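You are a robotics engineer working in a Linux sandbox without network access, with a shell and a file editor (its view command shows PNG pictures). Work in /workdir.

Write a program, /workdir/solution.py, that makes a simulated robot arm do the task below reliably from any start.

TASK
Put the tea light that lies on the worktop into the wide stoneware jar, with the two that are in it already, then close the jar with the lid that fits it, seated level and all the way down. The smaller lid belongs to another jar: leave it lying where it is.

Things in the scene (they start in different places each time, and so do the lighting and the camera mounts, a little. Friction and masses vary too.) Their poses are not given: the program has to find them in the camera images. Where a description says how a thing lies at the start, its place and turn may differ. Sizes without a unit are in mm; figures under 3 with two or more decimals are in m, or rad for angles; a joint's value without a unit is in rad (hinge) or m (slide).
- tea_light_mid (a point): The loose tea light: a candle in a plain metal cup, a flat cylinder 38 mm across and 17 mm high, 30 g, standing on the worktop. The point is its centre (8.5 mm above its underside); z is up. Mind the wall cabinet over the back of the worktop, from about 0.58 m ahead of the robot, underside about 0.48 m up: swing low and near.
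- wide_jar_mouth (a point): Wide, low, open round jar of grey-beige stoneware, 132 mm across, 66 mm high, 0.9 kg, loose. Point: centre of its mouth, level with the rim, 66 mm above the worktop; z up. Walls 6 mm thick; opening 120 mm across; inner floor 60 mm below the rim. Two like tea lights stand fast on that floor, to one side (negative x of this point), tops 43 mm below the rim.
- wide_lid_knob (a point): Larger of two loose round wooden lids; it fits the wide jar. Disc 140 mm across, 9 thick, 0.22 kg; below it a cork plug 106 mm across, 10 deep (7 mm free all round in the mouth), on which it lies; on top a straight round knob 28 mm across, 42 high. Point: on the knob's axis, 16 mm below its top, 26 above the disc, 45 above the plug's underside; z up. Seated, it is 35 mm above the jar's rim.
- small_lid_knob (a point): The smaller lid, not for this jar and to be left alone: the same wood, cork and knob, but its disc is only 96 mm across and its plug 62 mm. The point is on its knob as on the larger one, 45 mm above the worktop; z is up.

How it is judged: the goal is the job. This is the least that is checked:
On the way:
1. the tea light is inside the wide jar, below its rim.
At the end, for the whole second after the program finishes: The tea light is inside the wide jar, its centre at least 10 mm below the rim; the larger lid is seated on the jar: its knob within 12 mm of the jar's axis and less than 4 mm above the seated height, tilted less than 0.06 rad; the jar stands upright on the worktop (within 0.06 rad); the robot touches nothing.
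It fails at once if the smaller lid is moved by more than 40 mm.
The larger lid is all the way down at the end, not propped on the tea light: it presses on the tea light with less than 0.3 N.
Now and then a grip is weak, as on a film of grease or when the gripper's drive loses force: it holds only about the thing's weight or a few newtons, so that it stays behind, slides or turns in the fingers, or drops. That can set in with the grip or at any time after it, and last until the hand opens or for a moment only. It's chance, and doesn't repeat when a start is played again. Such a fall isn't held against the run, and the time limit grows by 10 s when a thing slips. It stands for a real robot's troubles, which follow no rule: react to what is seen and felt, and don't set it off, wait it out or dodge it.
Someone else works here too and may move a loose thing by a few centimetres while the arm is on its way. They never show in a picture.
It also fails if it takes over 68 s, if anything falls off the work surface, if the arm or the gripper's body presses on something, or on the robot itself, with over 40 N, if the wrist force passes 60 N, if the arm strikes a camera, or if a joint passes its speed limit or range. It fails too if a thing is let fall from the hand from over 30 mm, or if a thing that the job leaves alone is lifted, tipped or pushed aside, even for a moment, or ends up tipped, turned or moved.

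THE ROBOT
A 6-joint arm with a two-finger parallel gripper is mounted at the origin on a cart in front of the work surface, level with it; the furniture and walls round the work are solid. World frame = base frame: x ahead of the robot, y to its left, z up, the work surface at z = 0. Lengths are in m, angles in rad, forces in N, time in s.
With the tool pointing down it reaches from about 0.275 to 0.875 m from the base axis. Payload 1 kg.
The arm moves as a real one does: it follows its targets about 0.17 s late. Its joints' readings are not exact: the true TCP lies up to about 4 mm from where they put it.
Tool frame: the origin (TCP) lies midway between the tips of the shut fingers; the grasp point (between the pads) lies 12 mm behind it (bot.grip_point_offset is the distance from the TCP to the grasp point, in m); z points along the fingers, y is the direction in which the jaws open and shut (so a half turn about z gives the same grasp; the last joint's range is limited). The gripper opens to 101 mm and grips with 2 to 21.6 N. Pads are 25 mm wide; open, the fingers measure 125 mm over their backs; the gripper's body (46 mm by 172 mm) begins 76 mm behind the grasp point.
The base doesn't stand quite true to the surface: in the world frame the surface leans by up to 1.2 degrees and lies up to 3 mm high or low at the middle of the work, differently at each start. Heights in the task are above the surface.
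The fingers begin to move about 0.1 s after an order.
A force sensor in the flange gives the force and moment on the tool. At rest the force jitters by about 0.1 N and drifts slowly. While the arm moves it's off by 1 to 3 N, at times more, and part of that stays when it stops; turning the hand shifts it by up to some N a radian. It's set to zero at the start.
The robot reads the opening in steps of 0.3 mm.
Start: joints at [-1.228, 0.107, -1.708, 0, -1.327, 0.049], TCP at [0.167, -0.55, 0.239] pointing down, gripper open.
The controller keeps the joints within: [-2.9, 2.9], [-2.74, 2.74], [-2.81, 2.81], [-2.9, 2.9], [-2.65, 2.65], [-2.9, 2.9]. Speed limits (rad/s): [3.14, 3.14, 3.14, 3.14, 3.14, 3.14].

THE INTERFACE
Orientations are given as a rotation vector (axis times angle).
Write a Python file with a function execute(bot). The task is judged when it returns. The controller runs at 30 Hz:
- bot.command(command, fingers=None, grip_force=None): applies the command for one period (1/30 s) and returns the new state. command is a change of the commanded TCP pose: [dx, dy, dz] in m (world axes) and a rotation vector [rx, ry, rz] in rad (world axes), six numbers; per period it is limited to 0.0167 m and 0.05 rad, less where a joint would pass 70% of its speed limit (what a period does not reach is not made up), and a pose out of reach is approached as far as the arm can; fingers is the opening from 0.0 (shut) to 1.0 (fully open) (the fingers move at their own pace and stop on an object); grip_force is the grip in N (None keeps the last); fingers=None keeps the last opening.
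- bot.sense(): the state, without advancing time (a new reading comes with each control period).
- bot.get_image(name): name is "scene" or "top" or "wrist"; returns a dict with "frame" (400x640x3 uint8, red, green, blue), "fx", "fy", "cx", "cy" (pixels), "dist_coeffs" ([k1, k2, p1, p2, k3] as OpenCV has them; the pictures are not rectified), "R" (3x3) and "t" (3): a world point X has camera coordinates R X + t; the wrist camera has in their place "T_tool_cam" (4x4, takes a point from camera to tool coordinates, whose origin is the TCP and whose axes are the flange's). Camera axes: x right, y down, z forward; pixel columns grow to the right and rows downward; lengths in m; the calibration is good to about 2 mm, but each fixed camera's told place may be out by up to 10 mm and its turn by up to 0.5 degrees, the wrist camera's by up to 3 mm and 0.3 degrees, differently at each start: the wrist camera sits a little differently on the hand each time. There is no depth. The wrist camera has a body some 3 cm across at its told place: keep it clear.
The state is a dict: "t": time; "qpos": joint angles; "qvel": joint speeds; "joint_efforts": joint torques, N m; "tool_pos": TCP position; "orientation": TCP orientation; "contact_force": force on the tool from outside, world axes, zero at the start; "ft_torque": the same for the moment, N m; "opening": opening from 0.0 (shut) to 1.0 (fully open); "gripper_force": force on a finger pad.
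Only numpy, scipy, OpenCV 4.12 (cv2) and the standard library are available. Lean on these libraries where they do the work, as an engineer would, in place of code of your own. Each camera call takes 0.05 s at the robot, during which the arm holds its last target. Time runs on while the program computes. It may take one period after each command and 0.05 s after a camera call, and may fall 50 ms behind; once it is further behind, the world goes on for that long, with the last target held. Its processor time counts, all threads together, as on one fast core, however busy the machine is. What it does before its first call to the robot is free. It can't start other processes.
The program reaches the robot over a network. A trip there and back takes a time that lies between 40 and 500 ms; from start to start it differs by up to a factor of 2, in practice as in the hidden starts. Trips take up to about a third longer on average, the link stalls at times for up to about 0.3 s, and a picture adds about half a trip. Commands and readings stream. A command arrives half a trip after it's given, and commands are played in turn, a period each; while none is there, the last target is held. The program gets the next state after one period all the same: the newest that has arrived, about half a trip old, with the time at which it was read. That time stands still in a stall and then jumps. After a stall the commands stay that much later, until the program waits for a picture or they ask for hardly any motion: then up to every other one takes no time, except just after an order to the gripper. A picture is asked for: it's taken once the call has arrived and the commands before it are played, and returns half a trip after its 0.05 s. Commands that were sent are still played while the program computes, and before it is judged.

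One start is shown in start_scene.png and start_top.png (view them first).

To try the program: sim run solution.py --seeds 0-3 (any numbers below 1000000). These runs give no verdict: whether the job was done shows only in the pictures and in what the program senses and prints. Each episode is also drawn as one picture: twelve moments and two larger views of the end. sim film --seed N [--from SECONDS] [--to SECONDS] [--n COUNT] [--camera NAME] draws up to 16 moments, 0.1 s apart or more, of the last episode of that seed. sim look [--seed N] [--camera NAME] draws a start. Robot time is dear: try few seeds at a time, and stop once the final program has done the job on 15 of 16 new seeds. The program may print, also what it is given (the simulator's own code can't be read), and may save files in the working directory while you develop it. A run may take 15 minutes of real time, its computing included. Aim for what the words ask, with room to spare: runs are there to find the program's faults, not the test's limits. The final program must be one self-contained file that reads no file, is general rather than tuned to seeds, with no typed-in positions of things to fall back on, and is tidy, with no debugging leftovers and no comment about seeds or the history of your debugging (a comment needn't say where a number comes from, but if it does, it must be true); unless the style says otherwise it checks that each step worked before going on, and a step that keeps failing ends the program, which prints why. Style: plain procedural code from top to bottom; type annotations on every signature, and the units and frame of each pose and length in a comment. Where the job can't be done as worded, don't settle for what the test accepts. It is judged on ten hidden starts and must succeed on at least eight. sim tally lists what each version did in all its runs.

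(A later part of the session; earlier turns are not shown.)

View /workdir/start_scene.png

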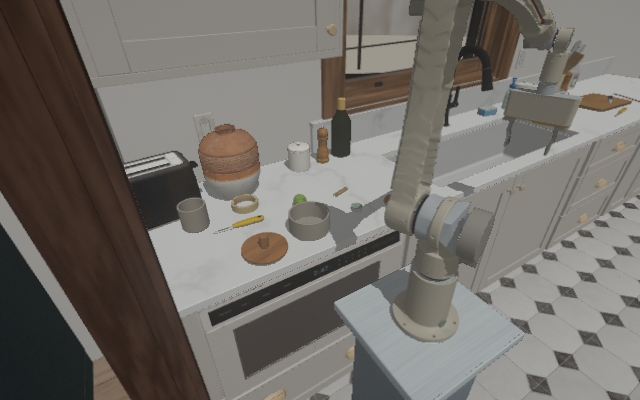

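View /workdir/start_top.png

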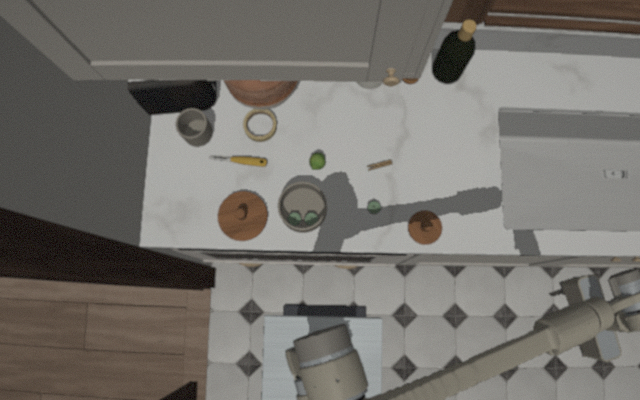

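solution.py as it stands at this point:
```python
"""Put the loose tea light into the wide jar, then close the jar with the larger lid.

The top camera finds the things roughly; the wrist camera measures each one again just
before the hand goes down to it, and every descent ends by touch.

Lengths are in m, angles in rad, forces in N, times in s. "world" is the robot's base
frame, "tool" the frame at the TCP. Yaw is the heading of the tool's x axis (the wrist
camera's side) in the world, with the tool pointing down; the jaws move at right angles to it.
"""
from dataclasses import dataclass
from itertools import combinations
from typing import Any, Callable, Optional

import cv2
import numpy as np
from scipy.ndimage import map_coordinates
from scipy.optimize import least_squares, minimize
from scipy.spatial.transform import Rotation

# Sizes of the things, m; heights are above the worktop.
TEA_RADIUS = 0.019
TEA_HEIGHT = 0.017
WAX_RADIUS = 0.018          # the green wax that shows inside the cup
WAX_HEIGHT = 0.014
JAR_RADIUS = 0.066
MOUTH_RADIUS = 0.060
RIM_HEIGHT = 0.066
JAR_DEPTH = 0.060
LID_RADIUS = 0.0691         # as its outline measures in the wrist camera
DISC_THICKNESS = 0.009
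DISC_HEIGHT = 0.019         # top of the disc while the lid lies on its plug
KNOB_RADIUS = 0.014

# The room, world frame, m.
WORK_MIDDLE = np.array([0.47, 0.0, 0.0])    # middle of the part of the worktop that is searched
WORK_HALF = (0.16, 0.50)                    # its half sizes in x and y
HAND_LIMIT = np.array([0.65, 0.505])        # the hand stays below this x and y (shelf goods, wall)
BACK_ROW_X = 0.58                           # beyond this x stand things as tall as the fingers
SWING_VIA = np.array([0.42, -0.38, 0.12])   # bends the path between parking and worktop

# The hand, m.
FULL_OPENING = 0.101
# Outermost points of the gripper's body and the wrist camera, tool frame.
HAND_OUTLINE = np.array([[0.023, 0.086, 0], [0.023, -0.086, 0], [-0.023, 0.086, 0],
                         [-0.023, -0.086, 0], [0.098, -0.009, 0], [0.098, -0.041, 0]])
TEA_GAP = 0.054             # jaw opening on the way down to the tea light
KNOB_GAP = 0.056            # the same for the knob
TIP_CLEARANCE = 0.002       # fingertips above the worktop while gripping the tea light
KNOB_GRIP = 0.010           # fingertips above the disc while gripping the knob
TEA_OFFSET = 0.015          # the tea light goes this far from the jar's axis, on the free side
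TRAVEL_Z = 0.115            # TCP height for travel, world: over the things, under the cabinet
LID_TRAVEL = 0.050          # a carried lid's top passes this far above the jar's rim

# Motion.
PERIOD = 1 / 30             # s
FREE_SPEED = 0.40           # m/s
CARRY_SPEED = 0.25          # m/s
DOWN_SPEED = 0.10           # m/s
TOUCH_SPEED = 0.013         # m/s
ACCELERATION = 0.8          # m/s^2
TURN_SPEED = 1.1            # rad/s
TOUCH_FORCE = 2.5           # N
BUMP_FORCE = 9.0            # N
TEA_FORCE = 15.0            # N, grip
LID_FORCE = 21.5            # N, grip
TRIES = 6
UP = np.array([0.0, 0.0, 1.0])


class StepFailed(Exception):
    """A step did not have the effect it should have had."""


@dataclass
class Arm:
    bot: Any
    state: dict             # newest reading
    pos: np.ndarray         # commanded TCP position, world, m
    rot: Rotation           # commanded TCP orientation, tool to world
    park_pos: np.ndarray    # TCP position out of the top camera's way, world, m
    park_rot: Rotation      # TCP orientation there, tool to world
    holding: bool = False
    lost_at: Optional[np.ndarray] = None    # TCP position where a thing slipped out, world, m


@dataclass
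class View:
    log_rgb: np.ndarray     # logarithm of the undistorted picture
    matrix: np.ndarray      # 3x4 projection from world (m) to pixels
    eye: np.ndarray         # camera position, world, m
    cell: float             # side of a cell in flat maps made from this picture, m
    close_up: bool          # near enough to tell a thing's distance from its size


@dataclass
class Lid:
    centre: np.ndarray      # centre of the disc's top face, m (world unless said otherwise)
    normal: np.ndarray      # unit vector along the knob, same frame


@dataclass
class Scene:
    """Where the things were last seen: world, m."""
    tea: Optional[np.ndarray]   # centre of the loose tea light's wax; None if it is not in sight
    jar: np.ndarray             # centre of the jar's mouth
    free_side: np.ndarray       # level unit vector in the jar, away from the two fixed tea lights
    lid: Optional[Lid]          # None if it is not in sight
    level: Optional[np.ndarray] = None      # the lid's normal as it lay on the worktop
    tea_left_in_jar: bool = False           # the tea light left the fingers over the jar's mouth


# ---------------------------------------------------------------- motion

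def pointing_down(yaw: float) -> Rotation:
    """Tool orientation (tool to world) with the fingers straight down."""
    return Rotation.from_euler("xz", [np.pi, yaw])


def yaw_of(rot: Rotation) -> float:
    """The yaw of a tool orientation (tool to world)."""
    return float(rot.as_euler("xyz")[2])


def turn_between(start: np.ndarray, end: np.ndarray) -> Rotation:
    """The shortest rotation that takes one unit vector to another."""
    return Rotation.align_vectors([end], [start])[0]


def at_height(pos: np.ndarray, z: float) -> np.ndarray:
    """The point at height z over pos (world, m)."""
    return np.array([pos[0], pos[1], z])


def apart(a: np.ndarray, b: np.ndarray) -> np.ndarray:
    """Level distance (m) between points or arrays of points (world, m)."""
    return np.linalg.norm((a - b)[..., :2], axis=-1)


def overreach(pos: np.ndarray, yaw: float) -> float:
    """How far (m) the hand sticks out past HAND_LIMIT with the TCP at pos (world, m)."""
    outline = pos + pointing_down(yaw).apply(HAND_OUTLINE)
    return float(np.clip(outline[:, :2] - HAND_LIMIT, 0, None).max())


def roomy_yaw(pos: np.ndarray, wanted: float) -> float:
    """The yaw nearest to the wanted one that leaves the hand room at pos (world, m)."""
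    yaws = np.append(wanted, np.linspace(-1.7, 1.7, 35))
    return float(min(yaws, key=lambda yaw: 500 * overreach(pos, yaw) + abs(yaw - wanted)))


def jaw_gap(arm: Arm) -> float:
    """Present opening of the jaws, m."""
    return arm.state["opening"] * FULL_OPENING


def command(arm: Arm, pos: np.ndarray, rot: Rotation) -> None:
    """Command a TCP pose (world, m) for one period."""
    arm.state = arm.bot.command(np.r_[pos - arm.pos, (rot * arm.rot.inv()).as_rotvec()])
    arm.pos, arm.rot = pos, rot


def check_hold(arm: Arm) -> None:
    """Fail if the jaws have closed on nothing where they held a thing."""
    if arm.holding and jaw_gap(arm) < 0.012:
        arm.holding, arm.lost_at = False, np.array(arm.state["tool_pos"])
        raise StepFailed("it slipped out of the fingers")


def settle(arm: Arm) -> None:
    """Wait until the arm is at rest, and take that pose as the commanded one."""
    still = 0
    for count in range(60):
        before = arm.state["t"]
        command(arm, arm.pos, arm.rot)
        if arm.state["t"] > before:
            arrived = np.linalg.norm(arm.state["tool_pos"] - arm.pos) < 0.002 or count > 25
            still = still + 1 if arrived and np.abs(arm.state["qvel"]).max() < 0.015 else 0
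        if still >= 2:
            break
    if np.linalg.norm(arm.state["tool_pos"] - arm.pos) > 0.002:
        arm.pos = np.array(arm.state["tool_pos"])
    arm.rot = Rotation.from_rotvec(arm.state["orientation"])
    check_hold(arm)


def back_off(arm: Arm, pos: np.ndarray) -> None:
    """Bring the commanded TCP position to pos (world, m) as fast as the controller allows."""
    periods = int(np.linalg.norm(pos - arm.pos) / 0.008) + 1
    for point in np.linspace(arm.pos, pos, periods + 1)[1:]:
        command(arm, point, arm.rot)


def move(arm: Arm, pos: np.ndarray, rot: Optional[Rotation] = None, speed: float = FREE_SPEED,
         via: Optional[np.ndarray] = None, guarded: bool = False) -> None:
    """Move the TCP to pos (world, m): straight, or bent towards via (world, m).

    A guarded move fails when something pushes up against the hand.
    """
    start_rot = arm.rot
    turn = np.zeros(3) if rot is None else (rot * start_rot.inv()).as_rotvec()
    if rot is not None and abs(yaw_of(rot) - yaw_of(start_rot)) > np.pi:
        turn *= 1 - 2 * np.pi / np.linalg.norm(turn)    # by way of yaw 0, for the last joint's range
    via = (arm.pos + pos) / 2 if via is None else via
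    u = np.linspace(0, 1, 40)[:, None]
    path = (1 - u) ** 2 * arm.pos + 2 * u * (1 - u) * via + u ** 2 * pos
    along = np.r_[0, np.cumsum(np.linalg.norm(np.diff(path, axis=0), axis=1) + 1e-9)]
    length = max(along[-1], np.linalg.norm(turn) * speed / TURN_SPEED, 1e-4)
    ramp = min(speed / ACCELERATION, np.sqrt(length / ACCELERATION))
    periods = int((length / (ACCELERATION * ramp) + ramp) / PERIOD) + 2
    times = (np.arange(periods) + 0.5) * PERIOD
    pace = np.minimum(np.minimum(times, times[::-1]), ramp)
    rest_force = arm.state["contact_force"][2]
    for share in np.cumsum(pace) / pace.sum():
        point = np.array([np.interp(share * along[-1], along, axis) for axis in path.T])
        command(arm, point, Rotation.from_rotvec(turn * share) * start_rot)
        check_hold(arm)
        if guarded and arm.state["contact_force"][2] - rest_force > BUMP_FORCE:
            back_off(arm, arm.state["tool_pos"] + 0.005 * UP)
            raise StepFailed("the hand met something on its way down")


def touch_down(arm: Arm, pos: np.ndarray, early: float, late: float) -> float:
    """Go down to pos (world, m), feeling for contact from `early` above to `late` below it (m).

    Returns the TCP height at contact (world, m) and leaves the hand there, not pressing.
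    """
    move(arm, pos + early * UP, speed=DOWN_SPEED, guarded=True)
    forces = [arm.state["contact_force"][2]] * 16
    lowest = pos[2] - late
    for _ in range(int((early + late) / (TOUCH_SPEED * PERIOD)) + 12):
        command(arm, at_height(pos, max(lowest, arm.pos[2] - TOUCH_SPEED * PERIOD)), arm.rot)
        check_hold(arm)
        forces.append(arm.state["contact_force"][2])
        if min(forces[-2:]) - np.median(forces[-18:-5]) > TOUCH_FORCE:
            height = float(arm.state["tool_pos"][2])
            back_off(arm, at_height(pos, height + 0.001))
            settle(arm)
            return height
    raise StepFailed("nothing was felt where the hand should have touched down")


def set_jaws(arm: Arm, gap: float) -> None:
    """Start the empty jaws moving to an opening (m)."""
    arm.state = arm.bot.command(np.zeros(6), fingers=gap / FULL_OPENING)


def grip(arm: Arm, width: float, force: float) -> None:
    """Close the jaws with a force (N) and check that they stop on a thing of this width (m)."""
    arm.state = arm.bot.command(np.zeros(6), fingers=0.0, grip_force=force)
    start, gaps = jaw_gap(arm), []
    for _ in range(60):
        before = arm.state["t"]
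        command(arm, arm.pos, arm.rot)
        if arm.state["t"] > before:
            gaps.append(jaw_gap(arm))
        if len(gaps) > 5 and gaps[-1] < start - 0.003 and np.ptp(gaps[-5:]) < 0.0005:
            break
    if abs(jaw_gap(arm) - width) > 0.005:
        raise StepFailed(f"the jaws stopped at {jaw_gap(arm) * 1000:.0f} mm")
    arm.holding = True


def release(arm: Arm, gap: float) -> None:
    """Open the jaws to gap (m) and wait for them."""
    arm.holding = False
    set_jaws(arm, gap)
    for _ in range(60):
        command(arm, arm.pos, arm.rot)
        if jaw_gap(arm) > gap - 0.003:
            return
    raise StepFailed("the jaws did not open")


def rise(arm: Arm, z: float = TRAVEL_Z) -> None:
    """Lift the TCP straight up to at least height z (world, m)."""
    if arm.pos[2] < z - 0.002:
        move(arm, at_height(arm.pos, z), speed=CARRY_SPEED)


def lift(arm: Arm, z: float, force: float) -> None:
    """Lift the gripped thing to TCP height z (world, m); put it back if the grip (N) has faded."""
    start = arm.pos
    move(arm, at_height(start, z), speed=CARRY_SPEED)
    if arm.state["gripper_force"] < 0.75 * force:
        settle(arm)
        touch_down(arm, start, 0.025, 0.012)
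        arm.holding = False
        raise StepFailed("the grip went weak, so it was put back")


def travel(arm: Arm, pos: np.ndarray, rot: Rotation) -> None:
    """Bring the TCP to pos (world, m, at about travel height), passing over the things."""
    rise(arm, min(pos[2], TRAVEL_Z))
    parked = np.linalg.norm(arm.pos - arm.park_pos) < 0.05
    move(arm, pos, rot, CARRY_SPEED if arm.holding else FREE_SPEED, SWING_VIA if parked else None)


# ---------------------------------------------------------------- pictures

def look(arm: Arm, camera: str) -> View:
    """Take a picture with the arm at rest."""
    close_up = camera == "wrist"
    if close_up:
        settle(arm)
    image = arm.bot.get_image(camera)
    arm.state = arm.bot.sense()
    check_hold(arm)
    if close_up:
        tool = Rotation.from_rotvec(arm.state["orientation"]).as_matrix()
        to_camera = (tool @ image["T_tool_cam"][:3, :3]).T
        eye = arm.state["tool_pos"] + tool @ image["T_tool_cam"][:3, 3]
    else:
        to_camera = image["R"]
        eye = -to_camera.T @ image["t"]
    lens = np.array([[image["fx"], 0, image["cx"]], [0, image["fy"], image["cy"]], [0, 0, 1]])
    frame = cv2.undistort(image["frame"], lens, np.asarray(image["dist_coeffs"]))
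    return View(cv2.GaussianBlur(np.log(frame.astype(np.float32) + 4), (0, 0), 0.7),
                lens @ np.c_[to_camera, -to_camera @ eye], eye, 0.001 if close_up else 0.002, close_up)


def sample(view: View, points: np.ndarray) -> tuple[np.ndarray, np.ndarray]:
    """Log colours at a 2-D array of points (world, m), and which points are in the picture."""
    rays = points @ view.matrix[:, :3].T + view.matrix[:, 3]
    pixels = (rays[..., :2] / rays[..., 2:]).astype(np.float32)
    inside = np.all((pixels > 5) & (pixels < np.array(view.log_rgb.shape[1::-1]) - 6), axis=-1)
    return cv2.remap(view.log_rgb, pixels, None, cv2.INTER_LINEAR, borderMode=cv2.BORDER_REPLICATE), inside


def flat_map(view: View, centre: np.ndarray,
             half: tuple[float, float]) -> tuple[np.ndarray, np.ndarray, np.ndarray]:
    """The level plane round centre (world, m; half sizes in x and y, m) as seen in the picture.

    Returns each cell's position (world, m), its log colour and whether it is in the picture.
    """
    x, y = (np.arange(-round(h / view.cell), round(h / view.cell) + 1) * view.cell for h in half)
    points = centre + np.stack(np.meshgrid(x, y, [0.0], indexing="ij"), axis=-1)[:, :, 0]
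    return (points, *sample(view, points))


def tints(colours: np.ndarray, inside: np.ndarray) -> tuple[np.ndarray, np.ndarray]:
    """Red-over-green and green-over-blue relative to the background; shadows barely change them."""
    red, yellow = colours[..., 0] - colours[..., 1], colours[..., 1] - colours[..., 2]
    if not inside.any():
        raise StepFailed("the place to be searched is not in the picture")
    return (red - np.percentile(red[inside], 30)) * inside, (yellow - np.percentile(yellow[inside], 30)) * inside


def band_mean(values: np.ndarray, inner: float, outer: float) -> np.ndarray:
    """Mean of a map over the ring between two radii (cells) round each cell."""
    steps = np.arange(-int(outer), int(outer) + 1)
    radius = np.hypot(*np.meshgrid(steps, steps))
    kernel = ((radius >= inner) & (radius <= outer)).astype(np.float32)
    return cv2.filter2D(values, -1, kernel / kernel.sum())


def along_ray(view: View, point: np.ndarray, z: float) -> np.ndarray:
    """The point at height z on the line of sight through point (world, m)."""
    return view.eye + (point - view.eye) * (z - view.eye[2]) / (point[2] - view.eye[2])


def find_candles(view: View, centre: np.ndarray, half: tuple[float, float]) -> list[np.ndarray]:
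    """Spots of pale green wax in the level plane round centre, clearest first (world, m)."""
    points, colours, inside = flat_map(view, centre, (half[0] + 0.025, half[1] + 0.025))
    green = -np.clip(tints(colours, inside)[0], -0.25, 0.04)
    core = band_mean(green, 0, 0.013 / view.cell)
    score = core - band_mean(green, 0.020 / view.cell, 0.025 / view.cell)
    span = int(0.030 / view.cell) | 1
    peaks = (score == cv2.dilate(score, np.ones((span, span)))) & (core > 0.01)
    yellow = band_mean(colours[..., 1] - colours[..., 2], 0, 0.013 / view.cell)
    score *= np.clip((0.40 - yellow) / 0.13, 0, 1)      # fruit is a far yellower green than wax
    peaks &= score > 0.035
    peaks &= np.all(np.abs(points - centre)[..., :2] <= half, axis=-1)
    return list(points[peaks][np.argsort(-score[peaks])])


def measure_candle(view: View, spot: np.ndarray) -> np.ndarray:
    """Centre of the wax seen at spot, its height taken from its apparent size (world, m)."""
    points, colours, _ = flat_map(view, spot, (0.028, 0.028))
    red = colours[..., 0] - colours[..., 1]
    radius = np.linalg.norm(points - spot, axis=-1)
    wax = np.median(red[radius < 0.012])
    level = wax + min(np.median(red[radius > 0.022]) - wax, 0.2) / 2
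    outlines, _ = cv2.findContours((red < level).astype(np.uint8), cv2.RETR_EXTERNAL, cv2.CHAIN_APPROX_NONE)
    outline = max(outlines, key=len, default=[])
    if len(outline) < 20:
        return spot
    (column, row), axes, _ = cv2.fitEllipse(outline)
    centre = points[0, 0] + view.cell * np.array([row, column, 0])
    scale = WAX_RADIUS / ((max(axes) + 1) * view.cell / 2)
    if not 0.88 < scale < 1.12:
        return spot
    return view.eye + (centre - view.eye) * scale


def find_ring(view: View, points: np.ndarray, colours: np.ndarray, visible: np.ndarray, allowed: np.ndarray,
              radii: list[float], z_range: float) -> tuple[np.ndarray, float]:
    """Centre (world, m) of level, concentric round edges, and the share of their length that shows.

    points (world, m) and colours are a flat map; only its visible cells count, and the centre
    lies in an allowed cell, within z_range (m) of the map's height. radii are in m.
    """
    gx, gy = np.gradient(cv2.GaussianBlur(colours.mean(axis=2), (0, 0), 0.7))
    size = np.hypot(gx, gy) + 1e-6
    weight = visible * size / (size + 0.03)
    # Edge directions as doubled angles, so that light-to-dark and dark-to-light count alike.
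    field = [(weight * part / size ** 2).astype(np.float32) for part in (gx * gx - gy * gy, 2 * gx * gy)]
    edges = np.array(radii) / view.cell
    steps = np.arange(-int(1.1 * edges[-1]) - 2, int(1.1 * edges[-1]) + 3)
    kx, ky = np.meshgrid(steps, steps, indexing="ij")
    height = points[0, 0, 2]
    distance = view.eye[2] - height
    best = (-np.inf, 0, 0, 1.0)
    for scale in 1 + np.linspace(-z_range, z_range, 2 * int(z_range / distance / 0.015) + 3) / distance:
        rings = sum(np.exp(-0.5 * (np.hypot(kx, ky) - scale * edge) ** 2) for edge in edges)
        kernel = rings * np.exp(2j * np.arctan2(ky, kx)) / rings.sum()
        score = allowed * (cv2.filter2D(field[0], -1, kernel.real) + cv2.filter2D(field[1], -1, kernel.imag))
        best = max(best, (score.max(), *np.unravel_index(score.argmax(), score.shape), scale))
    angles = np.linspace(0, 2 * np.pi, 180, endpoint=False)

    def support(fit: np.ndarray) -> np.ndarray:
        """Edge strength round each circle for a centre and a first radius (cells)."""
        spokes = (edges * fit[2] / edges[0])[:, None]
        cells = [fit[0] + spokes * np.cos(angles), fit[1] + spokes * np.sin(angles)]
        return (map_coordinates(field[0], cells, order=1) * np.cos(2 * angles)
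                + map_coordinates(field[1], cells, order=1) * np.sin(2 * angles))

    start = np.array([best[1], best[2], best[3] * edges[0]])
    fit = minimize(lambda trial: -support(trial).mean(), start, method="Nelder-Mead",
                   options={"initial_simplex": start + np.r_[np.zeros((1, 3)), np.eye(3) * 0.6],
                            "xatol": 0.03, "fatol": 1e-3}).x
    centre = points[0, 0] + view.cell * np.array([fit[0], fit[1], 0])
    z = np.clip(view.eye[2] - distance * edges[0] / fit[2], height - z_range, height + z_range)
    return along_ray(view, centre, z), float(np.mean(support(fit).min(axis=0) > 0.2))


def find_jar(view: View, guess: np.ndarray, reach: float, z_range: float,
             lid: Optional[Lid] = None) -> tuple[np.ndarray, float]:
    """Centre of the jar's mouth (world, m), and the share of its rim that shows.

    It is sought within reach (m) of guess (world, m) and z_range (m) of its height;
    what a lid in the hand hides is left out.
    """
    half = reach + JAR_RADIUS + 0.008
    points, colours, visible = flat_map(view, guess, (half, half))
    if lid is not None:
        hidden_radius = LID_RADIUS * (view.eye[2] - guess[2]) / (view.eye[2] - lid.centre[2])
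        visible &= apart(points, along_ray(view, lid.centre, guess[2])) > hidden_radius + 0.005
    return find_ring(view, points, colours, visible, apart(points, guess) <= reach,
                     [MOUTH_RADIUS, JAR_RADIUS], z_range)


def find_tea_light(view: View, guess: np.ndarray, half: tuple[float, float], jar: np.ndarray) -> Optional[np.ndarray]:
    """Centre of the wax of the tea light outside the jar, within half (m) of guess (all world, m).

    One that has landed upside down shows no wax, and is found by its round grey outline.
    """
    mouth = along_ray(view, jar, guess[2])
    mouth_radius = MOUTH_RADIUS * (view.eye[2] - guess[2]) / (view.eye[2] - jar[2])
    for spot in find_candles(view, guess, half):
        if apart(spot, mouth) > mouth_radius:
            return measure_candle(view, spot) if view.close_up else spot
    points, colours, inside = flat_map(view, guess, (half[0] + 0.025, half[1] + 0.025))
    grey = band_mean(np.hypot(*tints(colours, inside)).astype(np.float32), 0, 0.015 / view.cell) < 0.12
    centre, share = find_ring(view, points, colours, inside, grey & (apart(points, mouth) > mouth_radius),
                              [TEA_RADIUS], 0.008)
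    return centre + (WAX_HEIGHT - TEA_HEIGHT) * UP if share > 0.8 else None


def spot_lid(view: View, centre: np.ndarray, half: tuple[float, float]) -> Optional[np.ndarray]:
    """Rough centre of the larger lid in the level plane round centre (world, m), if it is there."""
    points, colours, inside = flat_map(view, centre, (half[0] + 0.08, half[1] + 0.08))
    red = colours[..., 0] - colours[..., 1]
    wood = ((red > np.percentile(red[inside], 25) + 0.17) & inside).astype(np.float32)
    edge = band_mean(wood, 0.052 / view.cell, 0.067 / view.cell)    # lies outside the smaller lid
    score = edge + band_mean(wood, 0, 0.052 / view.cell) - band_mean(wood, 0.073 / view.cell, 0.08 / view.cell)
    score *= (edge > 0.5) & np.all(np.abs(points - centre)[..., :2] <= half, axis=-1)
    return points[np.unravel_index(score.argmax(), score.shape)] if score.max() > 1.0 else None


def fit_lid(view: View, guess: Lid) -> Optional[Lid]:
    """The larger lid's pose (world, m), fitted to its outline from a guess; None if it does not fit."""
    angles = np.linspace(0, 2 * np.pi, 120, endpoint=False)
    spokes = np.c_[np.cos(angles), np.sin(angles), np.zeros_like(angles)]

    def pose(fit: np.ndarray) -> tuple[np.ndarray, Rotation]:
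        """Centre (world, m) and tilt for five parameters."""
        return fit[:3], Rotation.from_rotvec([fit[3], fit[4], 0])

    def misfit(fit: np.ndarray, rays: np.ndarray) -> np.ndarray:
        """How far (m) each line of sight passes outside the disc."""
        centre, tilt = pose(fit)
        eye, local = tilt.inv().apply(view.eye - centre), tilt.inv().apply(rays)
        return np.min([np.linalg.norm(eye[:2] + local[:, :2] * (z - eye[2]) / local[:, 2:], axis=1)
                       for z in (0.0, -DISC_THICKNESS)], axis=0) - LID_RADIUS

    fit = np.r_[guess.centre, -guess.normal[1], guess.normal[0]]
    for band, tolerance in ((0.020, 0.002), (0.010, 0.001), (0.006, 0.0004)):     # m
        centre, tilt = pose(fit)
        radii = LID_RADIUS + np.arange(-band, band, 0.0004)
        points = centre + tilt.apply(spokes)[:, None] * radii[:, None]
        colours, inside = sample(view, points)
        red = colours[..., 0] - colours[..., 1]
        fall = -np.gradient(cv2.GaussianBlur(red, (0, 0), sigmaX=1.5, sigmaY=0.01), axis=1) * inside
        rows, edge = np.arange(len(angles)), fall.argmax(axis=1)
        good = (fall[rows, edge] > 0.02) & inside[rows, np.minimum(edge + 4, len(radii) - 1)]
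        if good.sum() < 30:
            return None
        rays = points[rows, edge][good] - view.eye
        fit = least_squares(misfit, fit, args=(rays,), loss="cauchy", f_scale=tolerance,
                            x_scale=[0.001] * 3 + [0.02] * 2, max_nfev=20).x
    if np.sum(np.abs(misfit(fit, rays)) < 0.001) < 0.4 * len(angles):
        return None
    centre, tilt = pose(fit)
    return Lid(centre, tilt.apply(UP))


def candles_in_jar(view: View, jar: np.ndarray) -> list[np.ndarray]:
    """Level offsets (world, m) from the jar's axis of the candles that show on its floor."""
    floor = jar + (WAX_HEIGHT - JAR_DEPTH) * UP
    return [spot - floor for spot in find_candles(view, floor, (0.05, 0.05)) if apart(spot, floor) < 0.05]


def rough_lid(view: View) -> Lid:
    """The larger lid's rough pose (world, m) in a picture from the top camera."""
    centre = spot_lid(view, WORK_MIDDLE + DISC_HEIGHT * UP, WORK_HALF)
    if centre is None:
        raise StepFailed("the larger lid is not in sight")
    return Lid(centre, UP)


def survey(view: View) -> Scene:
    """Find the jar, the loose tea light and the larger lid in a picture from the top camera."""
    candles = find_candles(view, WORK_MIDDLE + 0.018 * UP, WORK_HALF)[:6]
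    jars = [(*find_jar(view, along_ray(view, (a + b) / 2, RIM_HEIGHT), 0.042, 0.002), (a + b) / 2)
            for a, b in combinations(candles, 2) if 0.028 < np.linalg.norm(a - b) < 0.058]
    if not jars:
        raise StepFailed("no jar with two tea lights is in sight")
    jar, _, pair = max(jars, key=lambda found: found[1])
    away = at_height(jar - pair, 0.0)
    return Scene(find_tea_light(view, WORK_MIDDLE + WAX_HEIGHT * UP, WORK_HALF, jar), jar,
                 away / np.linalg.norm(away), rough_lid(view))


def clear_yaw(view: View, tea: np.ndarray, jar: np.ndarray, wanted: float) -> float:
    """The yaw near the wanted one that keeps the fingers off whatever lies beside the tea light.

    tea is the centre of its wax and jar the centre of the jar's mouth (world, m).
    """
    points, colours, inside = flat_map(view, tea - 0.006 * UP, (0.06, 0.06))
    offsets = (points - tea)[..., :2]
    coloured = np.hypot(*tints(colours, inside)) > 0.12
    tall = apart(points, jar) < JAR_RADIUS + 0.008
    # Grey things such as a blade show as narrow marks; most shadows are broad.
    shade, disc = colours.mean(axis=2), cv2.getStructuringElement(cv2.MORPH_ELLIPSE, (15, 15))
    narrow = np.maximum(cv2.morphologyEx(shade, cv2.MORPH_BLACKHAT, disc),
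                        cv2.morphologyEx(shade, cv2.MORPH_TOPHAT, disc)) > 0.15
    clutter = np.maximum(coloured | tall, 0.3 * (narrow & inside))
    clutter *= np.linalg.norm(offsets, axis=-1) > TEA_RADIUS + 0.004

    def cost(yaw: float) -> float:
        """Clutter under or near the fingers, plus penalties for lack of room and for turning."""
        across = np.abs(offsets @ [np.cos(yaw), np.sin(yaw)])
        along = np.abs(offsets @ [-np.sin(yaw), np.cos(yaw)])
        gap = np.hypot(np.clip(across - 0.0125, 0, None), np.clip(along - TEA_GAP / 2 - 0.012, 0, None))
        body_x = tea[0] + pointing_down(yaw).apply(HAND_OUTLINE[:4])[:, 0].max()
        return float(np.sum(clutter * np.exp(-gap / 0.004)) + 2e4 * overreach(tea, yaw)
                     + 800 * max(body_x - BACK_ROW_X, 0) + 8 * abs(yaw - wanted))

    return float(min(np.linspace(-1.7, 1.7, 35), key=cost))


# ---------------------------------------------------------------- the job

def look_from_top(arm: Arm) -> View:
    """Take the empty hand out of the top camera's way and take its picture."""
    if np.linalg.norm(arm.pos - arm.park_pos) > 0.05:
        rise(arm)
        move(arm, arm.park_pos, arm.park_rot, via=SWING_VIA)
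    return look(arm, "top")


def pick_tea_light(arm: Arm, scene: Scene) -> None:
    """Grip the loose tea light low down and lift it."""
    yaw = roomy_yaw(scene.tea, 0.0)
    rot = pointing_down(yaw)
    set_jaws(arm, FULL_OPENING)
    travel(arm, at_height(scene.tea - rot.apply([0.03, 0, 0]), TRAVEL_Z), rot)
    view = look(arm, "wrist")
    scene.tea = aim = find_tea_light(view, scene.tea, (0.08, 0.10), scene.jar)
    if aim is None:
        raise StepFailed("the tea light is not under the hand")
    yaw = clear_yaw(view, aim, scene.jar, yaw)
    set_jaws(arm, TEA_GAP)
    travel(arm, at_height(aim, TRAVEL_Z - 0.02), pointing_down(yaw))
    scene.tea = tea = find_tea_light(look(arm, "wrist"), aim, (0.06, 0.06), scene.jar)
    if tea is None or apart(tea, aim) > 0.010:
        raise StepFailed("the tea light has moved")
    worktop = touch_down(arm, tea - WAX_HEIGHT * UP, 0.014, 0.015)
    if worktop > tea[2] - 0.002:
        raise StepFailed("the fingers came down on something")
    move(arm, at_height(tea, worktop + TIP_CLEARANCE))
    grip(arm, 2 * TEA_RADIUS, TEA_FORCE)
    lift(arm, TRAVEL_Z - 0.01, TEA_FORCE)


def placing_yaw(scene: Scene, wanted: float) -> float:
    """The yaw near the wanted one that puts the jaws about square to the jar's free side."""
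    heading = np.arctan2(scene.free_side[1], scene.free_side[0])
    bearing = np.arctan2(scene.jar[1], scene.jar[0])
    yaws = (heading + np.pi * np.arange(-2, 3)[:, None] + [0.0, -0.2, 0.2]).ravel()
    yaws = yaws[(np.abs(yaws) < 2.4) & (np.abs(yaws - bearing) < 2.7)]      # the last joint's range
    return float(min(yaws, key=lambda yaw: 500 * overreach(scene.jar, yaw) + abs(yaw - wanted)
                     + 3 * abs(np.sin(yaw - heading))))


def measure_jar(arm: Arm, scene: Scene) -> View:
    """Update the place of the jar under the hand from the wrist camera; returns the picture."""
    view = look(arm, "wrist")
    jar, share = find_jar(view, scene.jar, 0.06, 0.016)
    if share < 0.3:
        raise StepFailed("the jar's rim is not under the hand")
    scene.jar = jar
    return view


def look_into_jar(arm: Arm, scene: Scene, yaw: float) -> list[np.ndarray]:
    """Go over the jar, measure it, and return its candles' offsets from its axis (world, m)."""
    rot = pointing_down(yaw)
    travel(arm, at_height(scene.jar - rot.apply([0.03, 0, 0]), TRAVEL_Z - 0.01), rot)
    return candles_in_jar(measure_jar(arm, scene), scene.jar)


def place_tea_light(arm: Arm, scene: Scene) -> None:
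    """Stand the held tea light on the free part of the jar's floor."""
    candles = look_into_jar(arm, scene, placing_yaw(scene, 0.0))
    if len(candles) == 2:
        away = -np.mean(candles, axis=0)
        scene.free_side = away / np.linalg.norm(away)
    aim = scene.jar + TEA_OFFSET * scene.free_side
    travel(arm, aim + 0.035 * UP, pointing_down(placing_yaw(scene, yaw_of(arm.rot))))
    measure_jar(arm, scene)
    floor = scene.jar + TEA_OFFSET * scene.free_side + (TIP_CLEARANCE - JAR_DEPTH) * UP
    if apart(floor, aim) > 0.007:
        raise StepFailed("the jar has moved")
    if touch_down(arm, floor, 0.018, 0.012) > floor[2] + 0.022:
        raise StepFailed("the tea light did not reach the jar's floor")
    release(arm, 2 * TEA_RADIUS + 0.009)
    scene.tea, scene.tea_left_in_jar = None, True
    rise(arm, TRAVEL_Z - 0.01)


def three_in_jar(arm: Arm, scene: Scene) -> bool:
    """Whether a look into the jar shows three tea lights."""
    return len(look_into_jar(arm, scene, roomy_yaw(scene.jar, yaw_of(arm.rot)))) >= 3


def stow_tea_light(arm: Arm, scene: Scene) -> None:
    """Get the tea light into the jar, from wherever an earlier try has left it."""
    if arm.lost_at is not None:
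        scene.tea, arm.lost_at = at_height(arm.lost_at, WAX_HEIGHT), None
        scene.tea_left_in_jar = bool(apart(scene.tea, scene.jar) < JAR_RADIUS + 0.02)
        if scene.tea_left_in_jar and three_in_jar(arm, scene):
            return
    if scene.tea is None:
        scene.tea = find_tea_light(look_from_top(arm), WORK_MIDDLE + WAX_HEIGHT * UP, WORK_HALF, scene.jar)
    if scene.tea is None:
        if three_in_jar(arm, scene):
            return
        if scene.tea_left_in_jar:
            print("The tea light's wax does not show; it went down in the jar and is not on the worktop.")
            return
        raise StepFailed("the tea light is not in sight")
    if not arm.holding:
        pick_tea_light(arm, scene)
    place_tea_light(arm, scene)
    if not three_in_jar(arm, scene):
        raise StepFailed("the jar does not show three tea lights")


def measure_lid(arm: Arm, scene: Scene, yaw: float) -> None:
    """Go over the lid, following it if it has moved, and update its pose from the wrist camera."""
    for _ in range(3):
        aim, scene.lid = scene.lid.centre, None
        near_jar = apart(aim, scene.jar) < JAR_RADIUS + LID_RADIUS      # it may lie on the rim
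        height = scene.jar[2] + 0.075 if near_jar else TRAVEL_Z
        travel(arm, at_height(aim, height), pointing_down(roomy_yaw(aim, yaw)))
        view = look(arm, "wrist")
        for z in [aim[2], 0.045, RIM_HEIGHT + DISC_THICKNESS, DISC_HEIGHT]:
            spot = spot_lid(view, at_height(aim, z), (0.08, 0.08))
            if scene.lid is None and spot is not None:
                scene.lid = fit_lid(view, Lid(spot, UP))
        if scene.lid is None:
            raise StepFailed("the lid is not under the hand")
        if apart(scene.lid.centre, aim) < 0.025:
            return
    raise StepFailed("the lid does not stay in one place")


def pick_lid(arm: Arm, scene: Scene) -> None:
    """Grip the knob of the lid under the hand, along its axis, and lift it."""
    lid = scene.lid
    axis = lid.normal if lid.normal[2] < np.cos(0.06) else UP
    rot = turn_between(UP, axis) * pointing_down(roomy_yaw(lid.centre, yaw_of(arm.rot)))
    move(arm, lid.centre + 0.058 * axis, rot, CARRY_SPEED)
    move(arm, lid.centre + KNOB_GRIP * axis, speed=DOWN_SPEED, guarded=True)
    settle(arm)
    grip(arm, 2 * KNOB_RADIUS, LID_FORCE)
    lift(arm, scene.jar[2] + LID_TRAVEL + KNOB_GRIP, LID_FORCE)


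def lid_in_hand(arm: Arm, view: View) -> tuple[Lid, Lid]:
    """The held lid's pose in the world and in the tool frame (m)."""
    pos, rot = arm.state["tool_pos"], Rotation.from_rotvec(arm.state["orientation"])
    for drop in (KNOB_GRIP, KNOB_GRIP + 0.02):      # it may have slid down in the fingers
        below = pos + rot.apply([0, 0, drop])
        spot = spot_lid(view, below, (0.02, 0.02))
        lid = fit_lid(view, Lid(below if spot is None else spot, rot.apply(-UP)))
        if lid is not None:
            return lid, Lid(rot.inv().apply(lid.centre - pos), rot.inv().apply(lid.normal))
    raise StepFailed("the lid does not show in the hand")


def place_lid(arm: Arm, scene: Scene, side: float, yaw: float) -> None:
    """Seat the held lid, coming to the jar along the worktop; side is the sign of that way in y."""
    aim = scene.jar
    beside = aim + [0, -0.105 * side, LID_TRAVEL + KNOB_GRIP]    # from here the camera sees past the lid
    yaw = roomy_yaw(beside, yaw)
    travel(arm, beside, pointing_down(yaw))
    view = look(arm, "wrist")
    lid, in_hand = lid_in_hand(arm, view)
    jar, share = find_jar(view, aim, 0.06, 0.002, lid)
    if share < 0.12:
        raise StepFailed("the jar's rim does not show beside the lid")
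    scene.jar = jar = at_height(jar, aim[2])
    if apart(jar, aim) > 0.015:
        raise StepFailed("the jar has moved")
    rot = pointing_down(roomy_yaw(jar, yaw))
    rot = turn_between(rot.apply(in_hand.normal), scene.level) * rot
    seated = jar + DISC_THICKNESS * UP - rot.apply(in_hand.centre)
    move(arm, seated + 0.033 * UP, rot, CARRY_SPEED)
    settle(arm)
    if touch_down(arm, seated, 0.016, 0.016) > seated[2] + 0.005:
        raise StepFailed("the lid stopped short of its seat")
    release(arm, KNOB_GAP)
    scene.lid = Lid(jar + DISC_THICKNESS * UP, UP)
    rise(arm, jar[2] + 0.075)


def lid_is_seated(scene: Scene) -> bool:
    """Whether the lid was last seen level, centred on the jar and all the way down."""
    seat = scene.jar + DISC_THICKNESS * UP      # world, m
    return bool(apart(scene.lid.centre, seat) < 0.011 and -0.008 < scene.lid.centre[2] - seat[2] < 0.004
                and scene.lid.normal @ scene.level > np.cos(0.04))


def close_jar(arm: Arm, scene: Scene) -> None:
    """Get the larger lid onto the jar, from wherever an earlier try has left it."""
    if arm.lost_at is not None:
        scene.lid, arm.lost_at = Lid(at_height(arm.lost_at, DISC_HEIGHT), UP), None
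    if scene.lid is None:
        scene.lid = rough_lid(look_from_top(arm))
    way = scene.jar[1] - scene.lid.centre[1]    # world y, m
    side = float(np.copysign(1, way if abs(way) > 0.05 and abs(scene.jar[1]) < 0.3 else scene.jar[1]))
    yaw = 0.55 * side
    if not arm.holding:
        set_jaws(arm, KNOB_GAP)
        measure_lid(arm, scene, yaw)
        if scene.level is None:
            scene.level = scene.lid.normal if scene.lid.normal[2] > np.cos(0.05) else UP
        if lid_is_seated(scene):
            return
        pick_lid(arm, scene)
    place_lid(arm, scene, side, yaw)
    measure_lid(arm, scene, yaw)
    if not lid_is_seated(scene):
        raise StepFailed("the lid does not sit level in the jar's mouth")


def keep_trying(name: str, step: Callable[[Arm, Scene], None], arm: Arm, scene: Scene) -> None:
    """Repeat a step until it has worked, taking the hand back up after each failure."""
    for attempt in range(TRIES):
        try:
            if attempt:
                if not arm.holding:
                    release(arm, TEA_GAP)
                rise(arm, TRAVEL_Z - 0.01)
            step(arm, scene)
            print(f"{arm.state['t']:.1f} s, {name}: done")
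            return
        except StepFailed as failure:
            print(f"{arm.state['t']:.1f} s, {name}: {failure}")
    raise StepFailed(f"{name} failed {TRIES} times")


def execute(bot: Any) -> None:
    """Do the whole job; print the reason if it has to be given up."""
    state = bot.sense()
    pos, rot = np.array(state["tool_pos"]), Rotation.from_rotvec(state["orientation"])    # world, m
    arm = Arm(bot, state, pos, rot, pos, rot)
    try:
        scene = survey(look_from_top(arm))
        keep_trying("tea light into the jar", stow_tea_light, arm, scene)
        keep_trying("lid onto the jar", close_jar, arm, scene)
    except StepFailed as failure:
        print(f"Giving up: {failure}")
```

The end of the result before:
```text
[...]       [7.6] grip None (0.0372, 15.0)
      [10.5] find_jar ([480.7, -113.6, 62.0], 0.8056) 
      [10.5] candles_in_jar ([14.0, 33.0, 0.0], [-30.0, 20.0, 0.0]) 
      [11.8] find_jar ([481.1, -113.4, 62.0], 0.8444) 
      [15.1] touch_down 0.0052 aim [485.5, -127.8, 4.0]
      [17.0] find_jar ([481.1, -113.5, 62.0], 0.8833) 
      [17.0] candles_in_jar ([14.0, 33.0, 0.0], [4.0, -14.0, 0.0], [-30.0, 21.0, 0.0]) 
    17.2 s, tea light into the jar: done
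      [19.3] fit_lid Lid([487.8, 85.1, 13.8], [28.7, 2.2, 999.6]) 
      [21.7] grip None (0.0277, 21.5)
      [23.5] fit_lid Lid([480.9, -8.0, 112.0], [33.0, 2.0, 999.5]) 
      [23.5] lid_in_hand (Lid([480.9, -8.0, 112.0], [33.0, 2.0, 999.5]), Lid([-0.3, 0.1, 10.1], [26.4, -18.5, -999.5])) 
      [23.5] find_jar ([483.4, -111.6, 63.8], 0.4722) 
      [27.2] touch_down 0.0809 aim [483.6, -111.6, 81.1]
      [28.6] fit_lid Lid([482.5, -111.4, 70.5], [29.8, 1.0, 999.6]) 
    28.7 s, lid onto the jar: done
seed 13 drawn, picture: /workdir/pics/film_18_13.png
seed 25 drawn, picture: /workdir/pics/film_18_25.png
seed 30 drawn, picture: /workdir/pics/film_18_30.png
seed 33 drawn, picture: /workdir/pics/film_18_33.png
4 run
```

```bash
cd /workdir; sed -i 's/^WAX_RADIUS = 0.018  /WAX_RADIUS = 0.0178 /' solution.py; cat > inj.py <<'E'

_travel=travel;_cmd=command;_INJ={'n':None,'done':set(),'f':None}
def travel(arm,pos,rot):
    if arm.holding:
        kind='tea' if jaw_gap(arm)>0.033 else 'lid'
        if kind in _PLAN and kind not in _INJ['done']:
            _INJ['done'].add(kind);_INJ['goal']=pos;_INJ['d']=_PLAN[kind];_INJ['gap']=jaw_gap(arm);_INJ['n']=0
    _travel(arm,pos,rot)
def command(arm,pos,rot):
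    _cmd(arm,pos,rot)
    if _INJ['n']==0 and apart(arm.state['tool_pos'],_INJ['goal'])<_INJ['d']:
        print('  INJECT drop',arm.state['t'],arm.state['tool_pos']); set_jaws(arm,_INJ['gap']+0.003);_INJ['n']=1
    elif _INJ['n']:
        _INJ['n']+=1
        if _INJ['n']==9: set_jaws(arm,0.0);_INJ['n']=None
E
cat > goi.sh <<'E'
(cat solution.py wrap.py inj.py; echo "_PLAN=$2") > devi.py; sim run devi.py --seeds $1
E
sh goi.sh 30 "{'tea':0.19,'lid':0.25}"
```

```text
seed 30: ran (49.13 s, 1.57 s of it while the program computed)
  peaks (forces smoothed over 0.04 s; joint_speed as a share of its limit): {'wrist_N': 11.25, 'joint_speed': 0.49}
  printed:
    id dac4b1
      [0.0] find_jar ([426.1, -362.8, 64.8], 0.9278) 
      [0.0] find_tea_light [516.0, -116.0, 14.0] 
      [0.0] survey ([516.0, -116.0, 14.0], [426.1, -362.8, 64.8], [824.0, 566.6, 0.0], Lid([402.0, 294.0, 19.0], [0.0, 0.0, 1000.0])) 
      [3.2] find_tea_light [521.7, -109.4, 12.7] 
      [3.2] clear_yaw 0.0000 
      [4.2] find_tea_light [522.0, -109.7, 12.6] 
      [7.0] touch_down 0.0002 aim [522.0, -109.7, -1.4]
      [7.6] grip None (0.0372, 15.0)
      INJECT drop 9.225 [ 0.47794843 -0.20976779  0.10519788]
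    10.0 s, tea light into the jar: it slipped out of the fingers
      [10.7] find_jar ([432.7, -360.0, 63.1], 0.8944) 
      [10.7] candles_in_jar ([-15.0, -34.0, 0.0], [-35.0, 8.0, 0.0]) 
      [12.9] find_tea_light [451.9, -275.4, 21.1] 
      [12.9] clear_yaw 1.3000 
      [15.2] find_tea_light [452.0, -277.1, 11.7] 
      [17.8] touch_down 0.0008 aim [452.0, -277.1, -2.3]
      [18.4] grip None (0.0372, 15.0)
      [20.7] find_jar ([433.3, -359.1, 64.1], 0.7944) 
      [20.7] candles_in_jar ([-15.0, -34.0, 0.0], [-35.0, 8.0, 0.0]) 
      [22.0] find_jar ([432.7, -360.8, 63.0], 0.7667) 
      [25.2] touch_down 0.0084 aim [446.0, -353.8, 5.0]
      [27.1] find_jar ([433.2, -358.8, 64.0], 0.9000) 
      [27.1] candles_in_jar ([-15.0, -34.0, 0.0], [-35.0, 8.0, 0.0], [11.0, 6.0, 0.0]) 
    27.2 s, tea light into the jar: done
      [30.4] fit_lid Lid([409.1, 301.1, 10.2], [-10.9, 7.8, 999.9]) 
      [32.8] grip None (0.0274, 21.5)
      INJECT drop 35.2583 [ 0.42217144 -0.01097188  0.1248713 ]
    35.9 s, lid onto the jar: it slipped out of the fingers
      [37.5] fit_lid Lid([446.9, -165.2, 15.1], [-2.0, 4.8, 1000.0]) 
      [40.2] grip None (0.0274, 21.5)
      [42.1] fit_lid Lid([433.2, -253.1, 114.5], [-8.5, 3.8, 1000.0]) 
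      [42.1] lid_in_hand (Lid([433.2, -253.1, 114.5], [-8.5, 3.8, 1000.0]), Lid([-0.2, -0.1, 9.6], [-10.8, 1.3, -999.9])) 
      [42.1] find_jar ([433.4, -359.7, 62.0], 0.4778) 
      [45.8] touch_down 0.0829 aim [433.5, -359.9, 82.5]
      [47.3] fit_lid Lid([433.3, -359.0, 72.9], [-4.7, 4.2, 1000.0]) 
    47.6 s, lid onto the jar: done
seed 30 drawn, picture: /workdir/pics/film_19_30.png
1 run
```

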